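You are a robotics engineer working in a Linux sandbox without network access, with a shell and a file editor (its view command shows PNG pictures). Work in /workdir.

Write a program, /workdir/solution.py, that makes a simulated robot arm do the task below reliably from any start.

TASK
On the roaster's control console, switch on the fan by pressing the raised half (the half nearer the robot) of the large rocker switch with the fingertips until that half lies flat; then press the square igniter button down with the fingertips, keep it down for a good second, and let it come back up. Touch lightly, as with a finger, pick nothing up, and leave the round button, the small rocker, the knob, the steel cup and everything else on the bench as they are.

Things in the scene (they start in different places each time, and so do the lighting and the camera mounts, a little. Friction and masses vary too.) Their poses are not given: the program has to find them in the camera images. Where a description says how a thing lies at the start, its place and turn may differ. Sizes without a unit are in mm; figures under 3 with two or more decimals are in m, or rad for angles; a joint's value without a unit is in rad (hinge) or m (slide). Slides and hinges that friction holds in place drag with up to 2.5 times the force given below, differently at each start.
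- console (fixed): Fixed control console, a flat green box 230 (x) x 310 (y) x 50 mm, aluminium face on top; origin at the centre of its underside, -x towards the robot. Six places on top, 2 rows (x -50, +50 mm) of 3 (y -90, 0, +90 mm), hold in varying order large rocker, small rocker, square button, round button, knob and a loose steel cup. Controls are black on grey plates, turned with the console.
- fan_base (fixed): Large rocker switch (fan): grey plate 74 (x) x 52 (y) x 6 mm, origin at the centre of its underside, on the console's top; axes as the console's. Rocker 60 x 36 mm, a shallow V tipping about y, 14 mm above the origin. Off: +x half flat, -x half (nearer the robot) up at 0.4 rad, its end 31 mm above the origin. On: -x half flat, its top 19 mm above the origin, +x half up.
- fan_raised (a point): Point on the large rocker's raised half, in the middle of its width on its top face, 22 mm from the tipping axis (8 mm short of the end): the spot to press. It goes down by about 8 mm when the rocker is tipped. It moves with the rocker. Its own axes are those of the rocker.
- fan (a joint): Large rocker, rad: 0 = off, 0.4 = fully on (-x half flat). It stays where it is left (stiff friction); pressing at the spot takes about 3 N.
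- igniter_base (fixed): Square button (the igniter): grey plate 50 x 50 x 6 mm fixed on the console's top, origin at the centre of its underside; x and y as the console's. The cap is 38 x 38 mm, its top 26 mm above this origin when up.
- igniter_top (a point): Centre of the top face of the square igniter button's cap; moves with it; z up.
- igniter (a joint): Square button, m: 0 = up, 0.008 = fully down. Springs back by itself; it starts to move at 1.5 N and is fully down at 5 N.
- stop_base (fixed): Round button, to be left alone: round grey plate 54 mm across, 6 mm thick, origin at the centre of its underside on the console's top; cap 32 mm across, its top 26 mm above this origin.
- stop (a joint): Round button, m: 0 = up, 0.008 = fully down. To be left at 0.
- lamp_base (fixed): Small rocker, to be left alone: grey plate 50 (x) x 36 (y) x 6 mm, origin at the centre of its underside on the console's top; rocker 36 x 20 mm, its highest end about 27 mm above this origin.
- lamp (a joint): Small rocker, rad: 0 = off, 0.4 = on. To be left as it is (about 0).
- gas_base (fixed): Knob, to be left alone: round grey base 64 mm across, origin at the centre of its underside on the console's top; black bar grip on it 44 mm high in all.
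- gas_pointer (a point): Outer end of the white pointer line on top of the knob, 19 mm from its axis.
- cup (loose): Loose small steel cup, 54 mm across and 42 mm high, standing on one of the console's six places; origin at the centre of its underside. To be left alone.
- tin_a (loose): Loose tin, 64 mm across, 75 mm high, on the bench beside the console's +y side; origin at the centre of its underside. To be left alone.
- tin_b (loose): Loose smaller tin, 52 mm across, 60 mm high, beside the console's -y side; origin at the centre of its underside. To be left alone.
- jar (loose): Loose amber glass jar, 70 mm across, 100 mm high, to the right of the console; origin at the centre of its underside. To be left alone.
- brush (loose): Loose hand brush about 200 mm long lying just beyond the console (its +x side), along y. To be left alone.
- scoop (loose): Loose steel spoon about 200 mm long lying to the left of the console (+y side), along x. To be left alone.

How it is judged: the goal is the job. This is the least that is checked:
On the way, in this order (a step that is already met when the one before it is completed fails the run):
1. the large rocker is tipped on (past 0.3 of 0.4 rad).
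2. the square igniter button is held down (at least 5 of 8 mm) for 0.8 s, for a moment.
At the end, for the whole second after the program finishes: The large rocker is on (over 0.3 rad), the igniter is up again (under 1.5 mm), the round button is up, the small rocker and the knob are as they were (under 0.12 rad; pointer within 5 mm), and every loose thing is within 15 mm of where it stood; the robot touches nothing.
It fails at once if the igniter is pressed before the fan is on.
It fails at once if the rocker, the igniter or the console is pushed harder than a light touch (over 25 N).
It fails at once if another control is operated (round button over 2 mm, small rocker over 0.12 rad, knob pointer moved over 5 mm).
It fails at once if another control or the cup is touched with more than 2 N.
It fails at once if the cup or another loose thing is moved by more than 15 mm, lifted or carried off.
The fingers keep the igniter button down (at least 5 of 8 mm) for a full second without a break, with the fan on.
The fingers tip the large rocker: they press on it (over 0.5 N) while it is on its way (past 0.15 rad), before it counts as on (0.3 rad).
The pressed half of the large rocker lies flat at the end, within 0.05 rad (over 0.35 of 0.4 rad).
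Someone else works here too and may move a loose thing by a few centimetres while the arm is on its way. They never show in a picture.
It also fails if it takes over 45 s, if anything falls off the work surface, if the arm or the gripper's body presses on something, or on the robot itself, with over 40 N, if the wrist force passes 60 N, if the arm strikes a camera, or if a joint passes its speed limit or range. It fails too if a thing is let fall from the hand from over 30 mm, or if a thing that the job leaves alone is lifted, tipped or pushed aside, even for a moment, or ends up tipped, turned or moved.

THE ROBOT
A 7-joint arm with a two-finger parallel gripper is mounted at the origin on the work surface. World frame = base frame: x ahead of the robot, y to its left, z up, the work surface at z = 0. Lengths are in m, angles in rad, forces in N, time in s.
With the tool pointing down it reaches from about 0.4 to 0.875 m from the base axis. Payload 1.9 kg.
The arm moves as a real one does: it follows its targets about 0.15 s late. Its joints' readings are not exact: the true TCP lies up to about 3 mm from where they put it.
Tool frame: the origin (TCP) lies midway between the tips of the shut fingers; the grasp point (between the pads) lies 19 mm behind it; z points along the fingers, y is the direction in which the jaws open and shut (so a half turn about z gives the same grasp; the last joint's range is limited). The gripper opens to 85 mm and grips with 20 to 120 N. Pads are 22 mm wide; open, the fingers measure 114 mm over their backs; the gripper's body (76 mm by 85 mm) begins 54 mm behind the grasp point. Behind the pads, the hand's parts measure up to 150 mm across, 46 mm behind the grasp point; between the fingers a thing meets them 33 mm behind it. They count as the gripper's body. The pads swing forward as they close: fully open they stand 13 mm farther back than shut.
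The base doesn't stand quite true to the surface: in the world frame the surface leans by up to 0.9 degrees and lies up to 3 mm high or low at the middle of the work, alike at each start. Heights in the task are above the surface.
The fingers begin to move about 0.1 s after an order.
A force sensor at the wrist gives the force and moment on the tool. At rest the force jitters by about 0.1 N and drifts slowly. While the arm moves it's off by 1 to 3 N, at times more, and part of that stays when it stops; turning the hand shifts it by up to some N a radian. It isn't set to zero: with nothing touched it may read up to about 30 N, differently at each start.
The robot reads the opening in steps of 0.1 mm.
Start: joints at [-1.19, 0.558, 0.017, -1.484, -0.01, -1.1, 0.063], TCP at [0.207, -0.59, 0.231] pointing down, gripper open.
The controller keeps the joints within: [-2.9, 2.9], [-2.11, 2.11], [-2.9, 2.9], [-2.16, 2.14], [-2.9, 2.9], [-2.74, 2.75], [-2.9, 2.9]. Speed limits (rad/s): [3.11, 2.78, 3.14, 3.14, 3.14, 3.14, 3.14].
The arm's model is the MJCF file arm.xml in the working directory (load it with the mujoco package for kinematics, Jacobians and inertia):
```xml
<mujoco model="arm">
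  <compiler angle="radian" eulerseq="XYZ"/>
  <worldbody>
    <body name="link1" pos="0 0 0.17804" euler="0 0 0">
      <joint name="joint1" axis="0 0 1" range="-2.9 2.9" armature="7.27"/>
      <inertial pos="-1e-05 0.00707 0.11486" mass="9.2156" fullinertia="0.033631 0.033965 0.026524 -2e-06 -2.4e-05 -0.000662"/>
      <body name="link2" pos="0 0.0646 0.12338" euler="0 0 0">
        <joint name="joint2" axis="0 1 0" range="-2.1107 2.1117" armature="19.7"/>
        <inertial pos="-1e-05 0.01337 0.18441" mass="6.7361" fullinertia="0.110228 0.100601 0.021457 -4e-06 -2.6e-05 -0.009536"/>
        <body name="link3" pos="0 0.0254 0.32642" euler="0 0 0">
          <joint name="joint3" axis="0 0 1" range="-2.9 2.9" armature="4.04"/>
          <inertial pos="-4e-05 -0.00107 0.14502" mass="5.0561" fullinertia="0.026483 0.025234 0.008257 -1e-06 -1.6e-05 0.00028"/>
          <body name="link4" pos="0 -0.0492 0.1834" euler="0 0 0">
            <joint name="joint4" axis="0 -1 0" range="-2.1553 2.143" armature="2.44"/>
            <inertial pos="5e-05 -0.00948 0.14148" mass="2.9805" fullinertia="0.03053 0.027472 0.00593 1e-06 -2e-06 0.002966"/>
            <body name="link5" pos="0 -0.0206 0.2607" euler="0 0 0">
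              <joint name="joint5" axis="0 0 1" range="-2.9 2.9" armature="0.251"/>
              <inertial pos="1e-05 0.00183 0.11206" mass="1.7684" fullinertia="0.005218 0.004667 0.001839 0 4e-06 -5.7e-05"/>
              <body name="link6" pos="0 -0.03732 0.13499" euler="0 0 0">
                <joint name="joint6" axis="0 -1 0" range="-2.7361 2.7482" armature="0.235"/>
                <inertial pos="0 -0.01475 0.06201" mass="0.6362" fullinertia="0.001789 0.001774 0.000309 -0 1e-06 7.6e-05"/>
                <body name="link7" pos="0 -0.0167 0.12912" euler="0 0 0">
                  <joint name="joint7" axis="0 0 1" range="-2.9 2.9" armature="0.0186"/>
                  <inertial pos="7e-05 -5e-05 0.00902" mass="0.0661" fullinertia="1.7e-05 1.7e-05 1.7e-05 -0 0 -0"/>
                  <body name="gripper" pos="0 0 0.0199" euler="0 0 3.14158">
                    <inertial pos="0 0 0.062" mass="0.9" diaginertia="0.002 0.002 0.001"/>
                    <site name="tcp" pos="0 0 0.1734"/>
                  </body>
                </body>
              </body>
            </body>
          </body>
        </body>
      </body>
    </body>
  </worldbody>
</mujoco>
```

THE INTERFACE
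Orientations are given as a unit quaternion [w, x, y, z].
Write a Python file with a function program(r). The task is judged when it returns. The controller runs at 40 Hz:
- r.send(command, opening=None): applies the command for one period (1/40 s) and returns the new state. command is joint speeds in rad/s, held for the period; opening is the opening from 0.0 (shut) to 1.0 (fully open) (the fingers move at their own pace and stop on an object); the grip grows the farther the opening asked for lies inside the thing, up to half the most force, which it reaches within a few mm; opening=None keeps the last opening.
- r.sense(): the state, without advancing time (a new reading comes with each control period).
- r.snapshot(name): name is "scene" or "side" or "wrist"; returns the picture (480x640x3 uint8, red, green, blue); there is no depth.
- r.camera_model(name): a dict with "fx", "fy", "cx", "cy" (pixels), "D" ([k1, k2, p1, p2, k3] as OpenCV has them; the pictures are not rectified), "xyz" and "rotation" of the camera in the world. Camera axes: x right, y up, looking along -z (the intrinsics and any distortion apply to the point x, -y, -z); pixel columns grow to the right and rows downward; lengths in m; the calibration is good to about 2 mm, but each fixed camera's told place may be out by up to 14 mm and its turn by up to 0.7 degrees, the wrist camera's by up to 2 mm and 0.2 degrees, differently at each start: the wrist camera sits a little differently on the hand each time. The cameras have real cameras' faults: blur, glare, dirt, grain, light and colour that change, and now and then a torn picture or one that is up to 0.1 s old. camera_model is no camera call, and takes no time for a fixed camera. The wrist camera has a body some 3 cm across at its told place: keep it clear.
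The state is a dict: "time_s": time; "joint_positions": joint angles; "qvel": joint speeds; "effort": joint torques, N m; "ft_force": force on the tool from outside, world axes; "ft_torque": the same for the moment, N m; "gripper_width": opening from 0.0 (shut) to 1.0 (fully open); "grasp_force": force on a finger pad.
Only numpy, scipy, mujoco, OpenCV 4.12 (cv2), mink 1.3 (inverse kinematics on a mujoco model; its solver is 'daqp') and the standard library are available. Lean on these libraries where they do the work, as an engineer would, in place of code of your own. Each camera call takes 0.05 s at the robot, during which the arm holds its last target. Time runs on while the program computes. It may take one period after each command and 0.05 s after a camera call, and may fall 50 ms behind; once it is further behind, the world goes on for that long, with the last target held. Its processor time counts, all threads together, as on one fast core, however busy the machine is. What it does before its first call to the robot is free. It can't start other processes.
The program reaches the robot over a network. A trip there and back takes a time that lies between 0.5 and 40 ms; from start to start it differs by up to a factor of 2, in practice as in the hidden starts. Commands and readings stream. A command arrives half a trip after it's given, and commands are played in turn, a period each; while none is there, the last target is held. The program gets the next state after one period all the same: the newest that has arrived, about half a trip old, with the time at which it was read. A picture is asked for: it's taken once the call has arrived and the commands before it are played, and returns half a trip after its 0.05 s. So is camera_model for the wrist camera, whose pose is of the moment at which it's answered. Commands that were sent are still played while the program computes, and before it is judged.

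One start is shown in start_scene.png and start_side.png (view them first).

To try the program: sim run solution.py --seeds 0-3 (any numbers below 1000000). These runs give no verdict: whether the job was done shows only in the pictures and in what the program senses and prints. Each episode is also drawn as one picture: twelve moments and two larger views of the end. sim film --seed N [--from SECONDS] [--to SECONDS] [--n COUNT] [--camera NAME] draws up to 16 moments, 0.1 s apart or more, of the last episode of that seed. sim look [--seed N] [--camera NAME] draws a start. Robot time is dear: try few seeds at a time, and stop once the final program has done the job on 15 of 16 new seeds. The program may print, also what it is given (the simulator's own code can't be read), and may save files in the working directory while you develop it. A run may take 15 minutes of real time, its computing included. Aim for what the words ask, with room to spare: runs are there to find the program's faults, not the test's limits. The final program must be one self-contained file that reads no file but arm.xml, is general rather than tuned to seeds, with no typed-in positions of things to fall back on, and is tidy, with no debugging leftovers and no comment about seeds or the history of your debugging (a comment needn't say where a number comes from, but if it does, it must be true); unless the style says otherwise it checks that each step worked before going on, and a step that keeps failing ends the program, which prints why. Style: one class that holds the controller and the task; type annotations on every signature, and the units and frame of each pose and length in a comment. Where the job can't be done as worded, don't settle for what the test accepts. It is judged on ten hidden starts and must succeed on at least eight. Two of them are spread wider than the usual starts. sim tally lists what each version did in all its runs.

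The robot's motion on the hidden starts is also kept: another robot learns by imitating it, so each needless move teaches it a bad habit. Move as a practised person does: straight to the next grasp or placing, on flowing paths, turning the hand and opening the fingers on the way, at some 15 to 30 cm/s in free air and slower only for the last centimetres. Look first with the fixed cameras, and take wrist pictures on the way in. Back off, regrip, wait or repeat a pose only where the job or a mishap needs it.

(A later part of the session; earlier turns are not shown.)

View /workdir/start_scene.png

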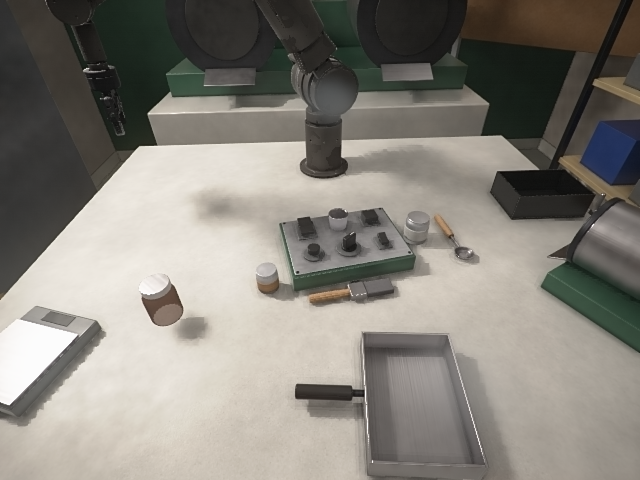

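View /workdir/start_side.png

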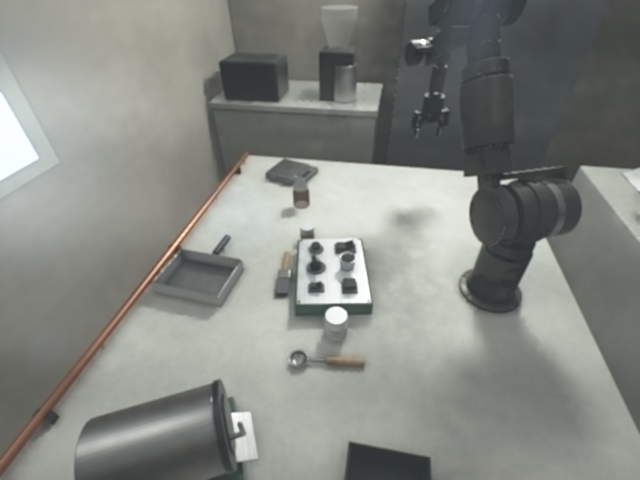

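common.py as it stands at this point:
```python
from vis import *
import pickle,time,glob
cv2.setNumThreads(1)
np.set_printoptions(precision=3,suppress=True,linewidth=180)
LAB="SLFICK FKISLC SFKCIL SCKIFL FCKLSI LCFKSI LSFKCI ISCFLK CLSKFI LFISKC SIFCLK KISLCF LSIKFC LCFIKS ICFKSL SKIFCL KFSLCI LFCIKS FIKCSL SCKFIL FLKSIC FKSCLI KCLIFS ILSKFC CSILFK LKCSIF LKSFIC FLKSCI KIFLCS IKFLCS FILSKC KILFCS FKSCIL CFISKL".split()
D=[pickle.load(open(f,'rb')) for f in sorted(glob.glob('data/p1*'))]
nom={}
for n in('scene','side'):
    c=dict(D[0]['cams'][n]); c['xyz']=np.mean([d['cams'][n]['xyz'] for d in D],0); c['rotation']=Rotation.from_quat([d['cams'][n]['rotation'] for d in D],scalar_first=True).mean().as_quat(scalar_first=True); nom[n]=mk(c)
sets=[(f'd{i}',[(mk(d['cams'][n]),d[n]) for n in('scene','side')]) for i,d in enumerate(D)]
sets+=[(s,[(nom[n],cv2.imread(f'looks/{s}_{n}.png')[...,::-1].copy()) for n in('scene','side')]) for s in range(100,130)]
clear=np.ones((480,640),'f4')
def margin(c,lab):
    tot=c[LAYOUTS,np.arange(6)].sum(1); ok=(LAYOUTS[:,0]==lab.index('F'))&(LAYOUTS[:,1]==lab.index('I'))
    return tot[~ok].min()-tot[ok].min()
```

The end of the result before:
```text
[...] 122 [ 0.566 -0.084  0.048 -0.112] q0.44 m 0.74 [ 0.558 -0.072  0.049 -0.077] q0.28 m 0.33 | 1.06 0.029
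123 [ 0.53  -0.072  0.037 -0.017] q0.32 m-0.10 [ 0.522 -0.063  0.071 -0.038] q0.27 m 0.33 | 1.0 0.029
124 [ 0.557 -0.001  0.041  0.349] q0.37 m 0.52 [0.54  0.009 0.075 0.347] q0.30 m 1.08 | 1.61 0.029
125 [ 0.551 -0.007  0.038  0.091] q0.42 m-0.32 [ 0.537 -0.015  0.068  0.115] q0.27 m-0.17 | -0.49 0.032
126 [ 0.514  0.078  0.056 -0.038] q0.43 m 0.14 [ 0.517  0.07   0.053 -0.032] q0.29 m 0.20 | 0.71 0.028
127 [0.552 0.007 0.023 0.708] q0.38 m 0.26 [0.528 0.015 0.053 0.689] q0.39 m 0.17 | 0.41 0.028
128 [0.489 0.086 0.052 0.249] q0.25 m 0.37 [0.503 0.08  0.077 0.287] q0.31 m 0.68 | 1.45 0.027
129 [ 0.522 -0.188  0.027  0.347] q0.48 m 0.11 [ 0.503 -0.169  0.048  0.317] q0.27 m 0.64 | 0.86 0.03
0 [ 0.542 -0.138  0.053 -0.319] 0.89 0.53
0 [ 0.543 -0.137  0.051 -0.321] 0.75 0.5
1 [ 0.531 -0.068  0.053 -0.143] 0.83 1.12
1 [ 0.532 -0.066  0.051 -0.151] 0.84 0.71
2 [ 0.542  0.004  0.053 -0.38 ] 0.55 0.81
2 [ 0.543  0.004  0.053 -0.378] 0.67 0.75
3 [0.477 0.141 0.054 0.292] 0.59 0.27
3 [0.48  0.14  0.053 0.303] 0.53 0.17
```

```bash
cd /workdir; cat > t2.py <<'E'
from common import *
fits=pickle.load(open('/tmp/fits.pkl','rb'))
sel=[fits[i] for i in (68,69,70,71,72,73,74,75,0,6,8,22)]
rows=[]
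for k,ch in enumerate('FISLKC'):
    r1=[];r2=[]
    for cam,L,p,lab in sel:
        pl=PLACES[lab.index(ch)]; cell=project(cam,to_world(p,box(.09,.09,0,.04)+pl)); lo=cell.min(0); sc=160/np.ptp(cell,axis=0).max()
        im=cv2.warpAffine(L,np.array([[sc,0,-sc*lo[0]],[0,sc,-sc*lo[1]]]),(160,160),flags=cv2.INTER_CUBIC); im=cv2.cvtColor(cv2.normalize(im,None,0,255,cv2.NORM_MINMAX).astype('u1'),cv2.COLOR_GRAY2BGR)
        r1.append(im.copy())
        parts=[s for kk,s in SHAPES if kk==k][3 if k==4 else 0]
        for part,col in zip(parts,[(0,255,0),(0,0,255),(255,200,0)]):
            for so in part: cv2.polylines(im,[cv2.convexHull(np.rint((project(cam,to_world(p,so+pl))-lo)*sc).astype('i4'))],True,col)
        r2.append(im)
    rows+=[np.hstack(r1),np.hstack(r2)]
cv2.imwrite('/tmp/m.png',np.vstack(rows))
E
python t2.py
```

View /tmp/m.png

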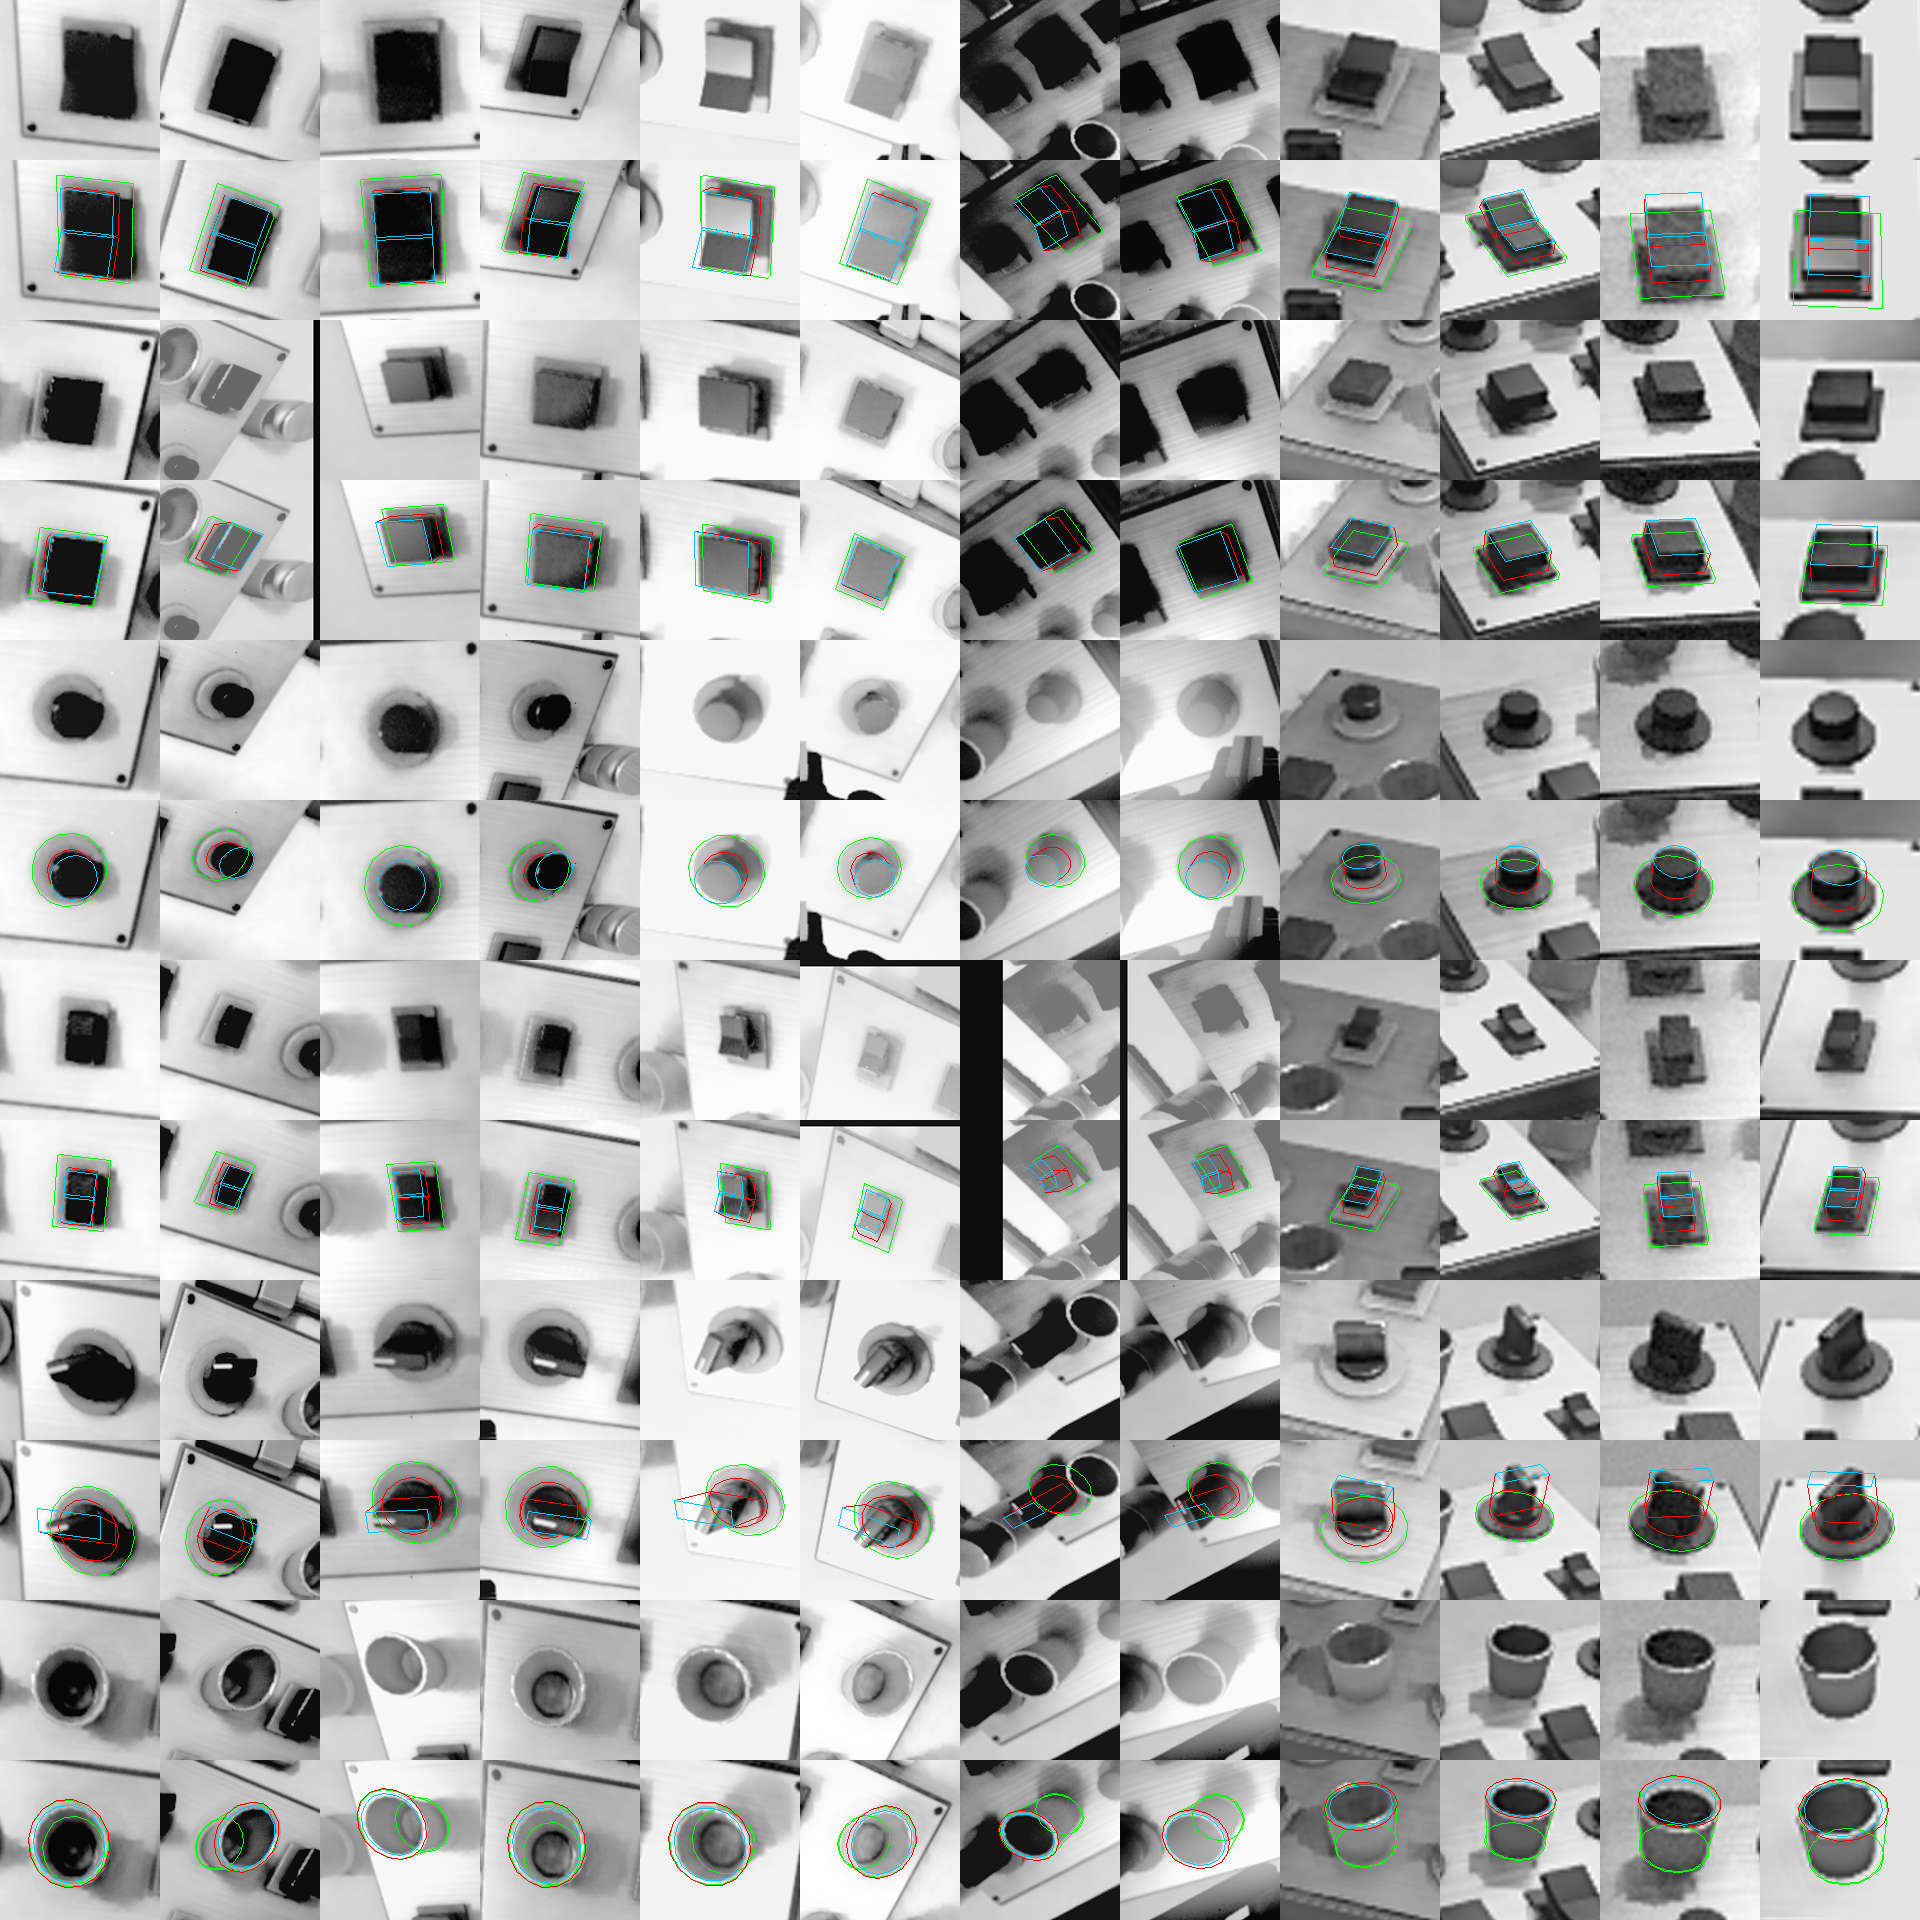

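```bash
cd /workdir; cat > t3.py <<'E'
from common import *
import sys
from multiprocessing import Pool
fits=pickle.load(open('/tmp/fits.pkl','rb'))
v,u=np.mgrid[:480,:640]; cl=(v<268+.4*np.abs(u-305)).astype('f4')
def shapes(P):
    sh=control_shapes()[:5]
    for angle in np.arange(P['na']) * np.pi / P['na']:
        bar = Rotation.from_euler("z", angle).apply(box(P['bl'], P['bw'], 0.012, P['bh']))
        sh.append((4, [[drum(0.064, 0, 0.005)], [drum(P['sd'], 0.005, P['sh']), bar], [bar[4:]]]))
    return sh
def mis(camera,light,clear,pose,place,P,SH):
    CELL=box(P['cx'],P['cy'],0,P['cz'])
    cell = project(camera, to_world(pose, CELL + place)); size=40
    scale = (size-4) / np.ptp(cell, axis=0).max(); low=cell.min(axis=0)-2/scale
    def draw(solids):
        big = np.zeros((3 * size, 3 * size), np.uint8)
        for solid in solids:
            corners = (project(camera, to_world(pose, solid + place)) - low) * scale * 3 + 1
            cv2.fillConvexPoly(big, cv2.convexHull(np.rint(corners * 16).astype(np.int32)), 255, cv2.LINE_8, 4)
        return blur(cv2.resize(big, (size, size), interpolation=cv2.INTER_AREA).astype(np.float32) / 255, max(0.7, scale*P['bl_']))
    grid = np.stack(np.meshgrid(np.arange(size), np.arange(size)), axis=-1)
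    inside = draw([CELL]) > 0.5
    used = inside & (sample(clear, grid / scale + low) > 0.99)
    costs = np.zeros(6)
    if used.sum() < 0.9 * inside.sum(): return costs
    def feat(im):
        if P['mode']=='raw': return im[used]
        if P['mode']=='hp': return (im-blur(im,P['hp']))[used]
        im=blur(im,P['hp'])
        return np.r_[cv2.Sobel(im,-1,1,0)[used],cv2.Sobel(im,-1,0,1)[used]]
    n=P['ns']; shifts = np.array(list(itertools.product(range(-n,n+1), repeat=2))) * P['st']
    values=np.column_stack([feat(sample(light, (grid+s) / scale + low)) for s in shifts])
    shading=np.column_stack([feat(a.astype('f4')) for a in (np.ones((size,size)),grid[...,0]/size,grid[...,1]/size)])
    costs[:]=np.inf
    tot=values.var(axis=0)
    for kind, parts in SH:
        basis = np.column_stack([shading] + [feat(draw(part)) for part in parts[:P['np']]])
        left = values - basis @ np.linalg.solve(basis.T @ basis + 1e-3 * np.eye(basis.shape[1]), basis.T @ values)
        costs[kind] = min(costs[kind], np.log((left.var(axis=0)/tot).min() + 1e-4))
    return costs - costs.min()
base=dict(na=6,bl=.042,bw=.014,bh=.044,sd=.042,sh=.014,cx=.088,cy=.074,cz=.022,bl_=1.,mode='raw',hp=1,ns=1,st=.7,np=3)
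def ev(ch):
    P={**base,**ch}; SH=shapes(P); C=[]
    for i,(cam,L,p,lab) in enumerate(fits):
        C.append(np.array([mis(cam,L,cl if i>=68 else clear,p,pl,P,SH) for pl in PLACES]))
    m=np.array([margin(c,f[3]) for c,f in zip(C,fits)]); b=np.array([margin(C[2*i]+C[2*i+1],LAB[i]) for i in range(34)])
    st=lambda x:f'{x.min():5.2f} {np.percentile(x,15):5.2f} {np.median(x):5.2f} bad{(x<0).sum()}'
    return f"{str(ch):70s} scene {st(m[0:68:2])} | side {st(m[1:68:2])} | both {st(b)} | wrist {m[68:].round(2)}"
if __name__=='__main__':
    base.update(eval(sys.argv[1]))
    with Pool(4) as p: print(*p.map(ev,eval(sys.argv[2])),sep='\n')
E
OMP_NUM_THREADS=1 python t3.py "{}" "[{},dict(ns=2,st=1),dict(ns=3,st=1),dict(ns=2,st=1,mode='hp',hp=3),dict(ns=2,st=1,mode='g',hp=.7),dict(ns=2,st=1,mode='g',hp=1.3),dict(ns=3,st=1,mode='g',hp=1),dict(ns=2,st=1,np=2),dict(ns=2,st=1,cz=.04),dict(ns=2,st=1,bl=.04,bw=.012,sd=.038),dict(ns=2,st=1,bl=.04,bw=.012,sd=.038,bh=.05),dict(ns=2,st=1,bl_=.6)]"
```

```text
{}                                                                     scene -0.31  0.01  0.38 bad5 | side -0.39  0.05  0.43 bad4 | both -0.34  0.54  0.96 bad1 | wrist [0.47 0.34 1.33 0.73 0.81 0.99 0.31 0.13]
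{'ns': 2, 'st': 1}                                                     scene -0.21 -0.05  0.28 bad7 | side -0.81  0.03  0.31 bad5 | both -0.60  0.35  0.74 bad3 | wrist [ 0.31 -0.    1.3   0.36  0.72  0.83  0.06  0.12]
{'ns': 3, 'st': 1}                                                     scene -0.37 -0.13  0.18 bad10 | side -0.91  0.02  0.34 bad5 | both -0.78  0.07  0.69 bad5 | wrist [ 0.31 -0.    1.19 -0.03  0.72  0.83 -0.08 -0.08]
{'ns': 2, 'st': 1, 'mode': 'hp', 'hp': 3}                              scene -0.04  0.04  0.34 bad2 | side -0.37  0.03  0.25 bad5 | both  0.01  0.40  0.68 bad0 | wrist [ 0.53 -0.01  0.97  0.57  0.45  0.53  0.11  0.09]
{'ns': 2, 'st': 1, 'mode': 'g', 'hp': 0.7}                             scene -0.07  0.10  0.40 bad3 | side -0.39 -0.01  0.27 bad6 | both  0.03  0.44  0.85 bad0 | wrist [ 0.62 -0.03  1.3   0.54  0.59  0.91  0.27  0.12]
{'ns': 2, 'st': 1, 'mode': 'g', 'hp': 1.3}                             scene -0.13  0.14  0.45 bad3 | side -0.39  0.01  0.39 bad5 | both -0.00  0.48  0.99 bad1 | wrist [ 0.48 -0.1   1.6   0.38  0.78  0.48  0.11  0.06]
{'ns': 3, 'st': 1, 'mode': 'g', 'hp': 1}                               scene -0.19  0.13  0.43 bad3 | side -0.47 -0.02  0.30 bad6 | both -0.19  0.39  0.84 bad1 | wrist [ 0.56 -0.07  1.29  0.09  0.67  0.72  0.18 -0.03]
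{'ns': 2, 'st': 1, 'np': 2}                                            scene -0.39  0.05  0.33 bad5 | side -0.42  0.14  0.36 bad3 | both  0.03  0.46  0.88 bad0 | wrist [0.22 0.01 0.97 0.3  0.37 0.76 0.05 0.21]
{'ns': 2, 'st': 1, 'cz': 0.04}                                         scene -0.28 -0.08  0.19 bad9 | side -0.43 -0.11  0.13 bad10 | both -0.27  0.11  0.42 bad3 | wrist [ 0.22 -0.08  0.99  0.18  0.62  0.12  0.03 -0.04]
{'ns': 2, 'st': 1, 'bl': 0.04, 'bw': 0.012, 'sd': 0.038}               scene -0.18 -0.03  0.28 bad7 | side -0.53  0.11  0.49 bad4 | both -0.18  0.41  1.10 bad2 | wrist [ 0.31 -0.05  1.4   0.36  1.03  0.83  0.03  0.21]
{'ns': 2, 'st': 1, 'bl': 0.04, 'bw': 0.012, 'sd': 0.038, 'bh': 0.05}   scene -0.23  0.00  0.34 bad5 | side -0.35  0.11  0.50 bad4 | both -0.02  0.39  1.15 bad1 | wrist [ 0.31 -0.07  1.4   0.36  0.85  0.83  0.07  0.21]
{'ns': 2, 'st': 1, 'bl_': 0.6}                                         scene -0.20 -0.05  0.32 bad6 | side -0.65  0.04  0.34 bad4 | both -0.40  0.35  0.76 bad2 | wrist [ 0.31 -0.    1.3   0.36  0.72  0.83  0.06  0.12]
```

```bash
cd /workdir; OMP_NUM_THREADS=1 python t3.py "dict(bl=.04,bw=.012,sd=.038,bh=.05,mode='g',hp=1)" "[{},dict(ns=0),dict(st=1),dict(np=2),dict(np=2,st=1),dict(mode='raw'),dict(mode='raw',np=2),dict(cz=.012),dict(cz=.03),dict(cx=.08,cy=.068),dict(cx=.096,cy=.082),dict(sh=.01),dict(sh=.018),dict(bh=.046),dict(na=4),dict(na=8),dict(sd=.034),dict(bl_=1.4),dict(hp=1.6),dict(hp=.6)]"
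```

```text
{}                                                                     scene -0.10  0.20  0.60 bad3 | side -0.32  0.18  0.52 bad2 | both  0.56  0.92  1.21 bad0 | wrist [0.76 0.33 1.58 0.81 0.98 0.91 0.11 0.21]
{'ns': 0}                                                              scene -0.16  0.29  0.50 bad3 | side -0.48  0.10  0.44 bad3 | both  0.49  0.71  1.15 bad0 | wrist [ 0.75  0.51  1.18  0.69  0.85  0.86 -0.11  0.06]
{'st': 1}                                                              scene -0.00  0.16  0.56 bad1 | side -0.14  0.19  0.46 bad1 | both  0.61  0.82  1.27 bad0 | wrist [0.67 0.15 1.6  0.77 0.94 0.72 0.22 0.1 ]
{'np': 2}                                                              scene -0.25  0.18  0.72 bad1 | side -0.39  0.24  0.59 bad2 | both  0.74  0.96  1.44 bad0 | wrist [0.56 0.5  0.94 0.56 0.52 1.07 0.01 0.19]
{'np': 2, 'st': 1}                                                     scene -0.14  0.24  0.66 bad1 | side -0.38  0.24  0.55 bad1 | both  0.70  0.94  1.44 bad0 | wrist [0.55 0.36 0.94 0.58 0.49 0.97 0.02 0.12]
{'mode': 'raw'}                                                        scene -0.22  0.09  0.41 bad4 | side -0.31  0.24  0.59 bad2 | both  0.23  0.79  1.28 bad0 | wrist [0.47 0.33 1.35 0.73 0.99 1.03 0.11 0.23]
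{'mode': 'raw', 'np': 2}                                               scene -0.51  0.18  0.58 bad3 | side -0.38  0.25  0.51 bad2 | both  0.60  0.83  1.31 bad0 | wrist [0.29 0.4  0.94 0.46 0.63 0.96 0.19 0.28]
{'cz': 0.012}                                                          scene -0.24  0.12  0.59 bad4 | side -0.41  0.17  0.61 bad2 | both  0.51  0.92  1.35 bad0 | wrist [ 0.78  0.43  1.58  0.83  0.95  1.07 -0.06  0.37]
{'cz': 0.03}                                                           scene -0.11  0.21  0.56 bad3 | side -0.26  0.12  0.49 bad2 | both  0.55  0.85  1.13 bad0 | wrist [0.69 0.17 1.45 0.68 0.94 0.56 0.08 0.05]
{'cx': 0.08, 'cy': 0.068}                                              scene -0.17  0.18  0.59 bad3 | side -0.42  0.16  0.57 bad2 | both  0.56  0.95  1.30 bad0 | wrist [0.81 0.43 1.59 0.88 0.87 1.1  0.13 0.35]
{'cx': 0.096, 'cy': 0.082}                                             scene -0.07  0.20  0.52 bad3 | side -0.11  0.15  0.46 bad1 | both  0.55  0.80  1.15 bad0 | wrist [0.55 0.16 1.4  0.65 0.95 0.44 0.08 0.09]
{'sh': 0.01}                                                           scene -0.10  0.20  0.60 bad3 | side -0.32  0.18  0.54 bad2 | both  0.55  0.92  1.21 bad0 | wrist [0.76 0.29 1.58 0.81 1.   0.91 0.11 0.22]
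{'sh': 0.018}                                                          scene -0.10  0.16  0.60 bad3 | side -0.32  0.19  0.49 bad3 | both  0.56  0.89  1.19 bad0 | wrist [0.76 0.35 1.58 0.81 0.96 0.91 0.11 0.19]
{'bh': 0.046}                                                          scene -0.10  0.16  0.62 bad3 | side -0.43  0.09  0.54 bad3 | both  0.57  0.96  1.24 bad0 | wrist [0.76 0.41 1.58 0.81 1.01 0.91 0.17 0.16]
{'na': 4}                                                              scene -0.10  0.17  0.56 bad3 | side -0.32  0.11  0.50 bad3 | both  0.42  0.82  1.17 bad0 | wrist [0.76 0.3  1.58 0.81 0.98 0.91 0.11 0.12]
{'na': 8}                                                              scene -0.10  0.17  0.62 bad3 | side -0.32  0.14  0.55 bad3 | both  0.58  0.91  1.28 bad0 | wrist [0.76 0.33 1.58 0.81 0.98 0.91 0.11 0.14]
{'sd': 0.034}                                                          scene -0.10  0.25  0.62 bad3 | side -0.32  0.26  0.60 bad2 | both  0.67  1.05  1.37 bad0 | wrist [0.76 0.28 1.58 0.81 1.06 0.91 0.11 0.25]
{'bl_': 1.4}                                                           scene -0.06  0.21  0.48 bad3 | side -0.32  0.10  0.47 bad3 | both  0.42  0.82  1.10 bad0 | wrist [0.76 0.33 1.58 0.81 0.98 0.91 0.11 0.21]
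{'hp': 1.6}                                                            scene -0.11  0.19  0.56 bad2 | side -0.32  0.17  0.53 bad2 | both  0.23  0.85  1.31 bad0 | wrist [ 0.63  0.33  1.57  0.82  1.16  0.41  0.03 -0.  ]
{'hp': 0.6}                                                            scene -0.21  0.22  0.48 bad3 | side -0.33  0.16  0.50 bad3 | both  0.49  0.80  1.19 bad0 | wrist [0.77 0.34 1.44 0.82 0.84 1.13 0.21 0.34]
```

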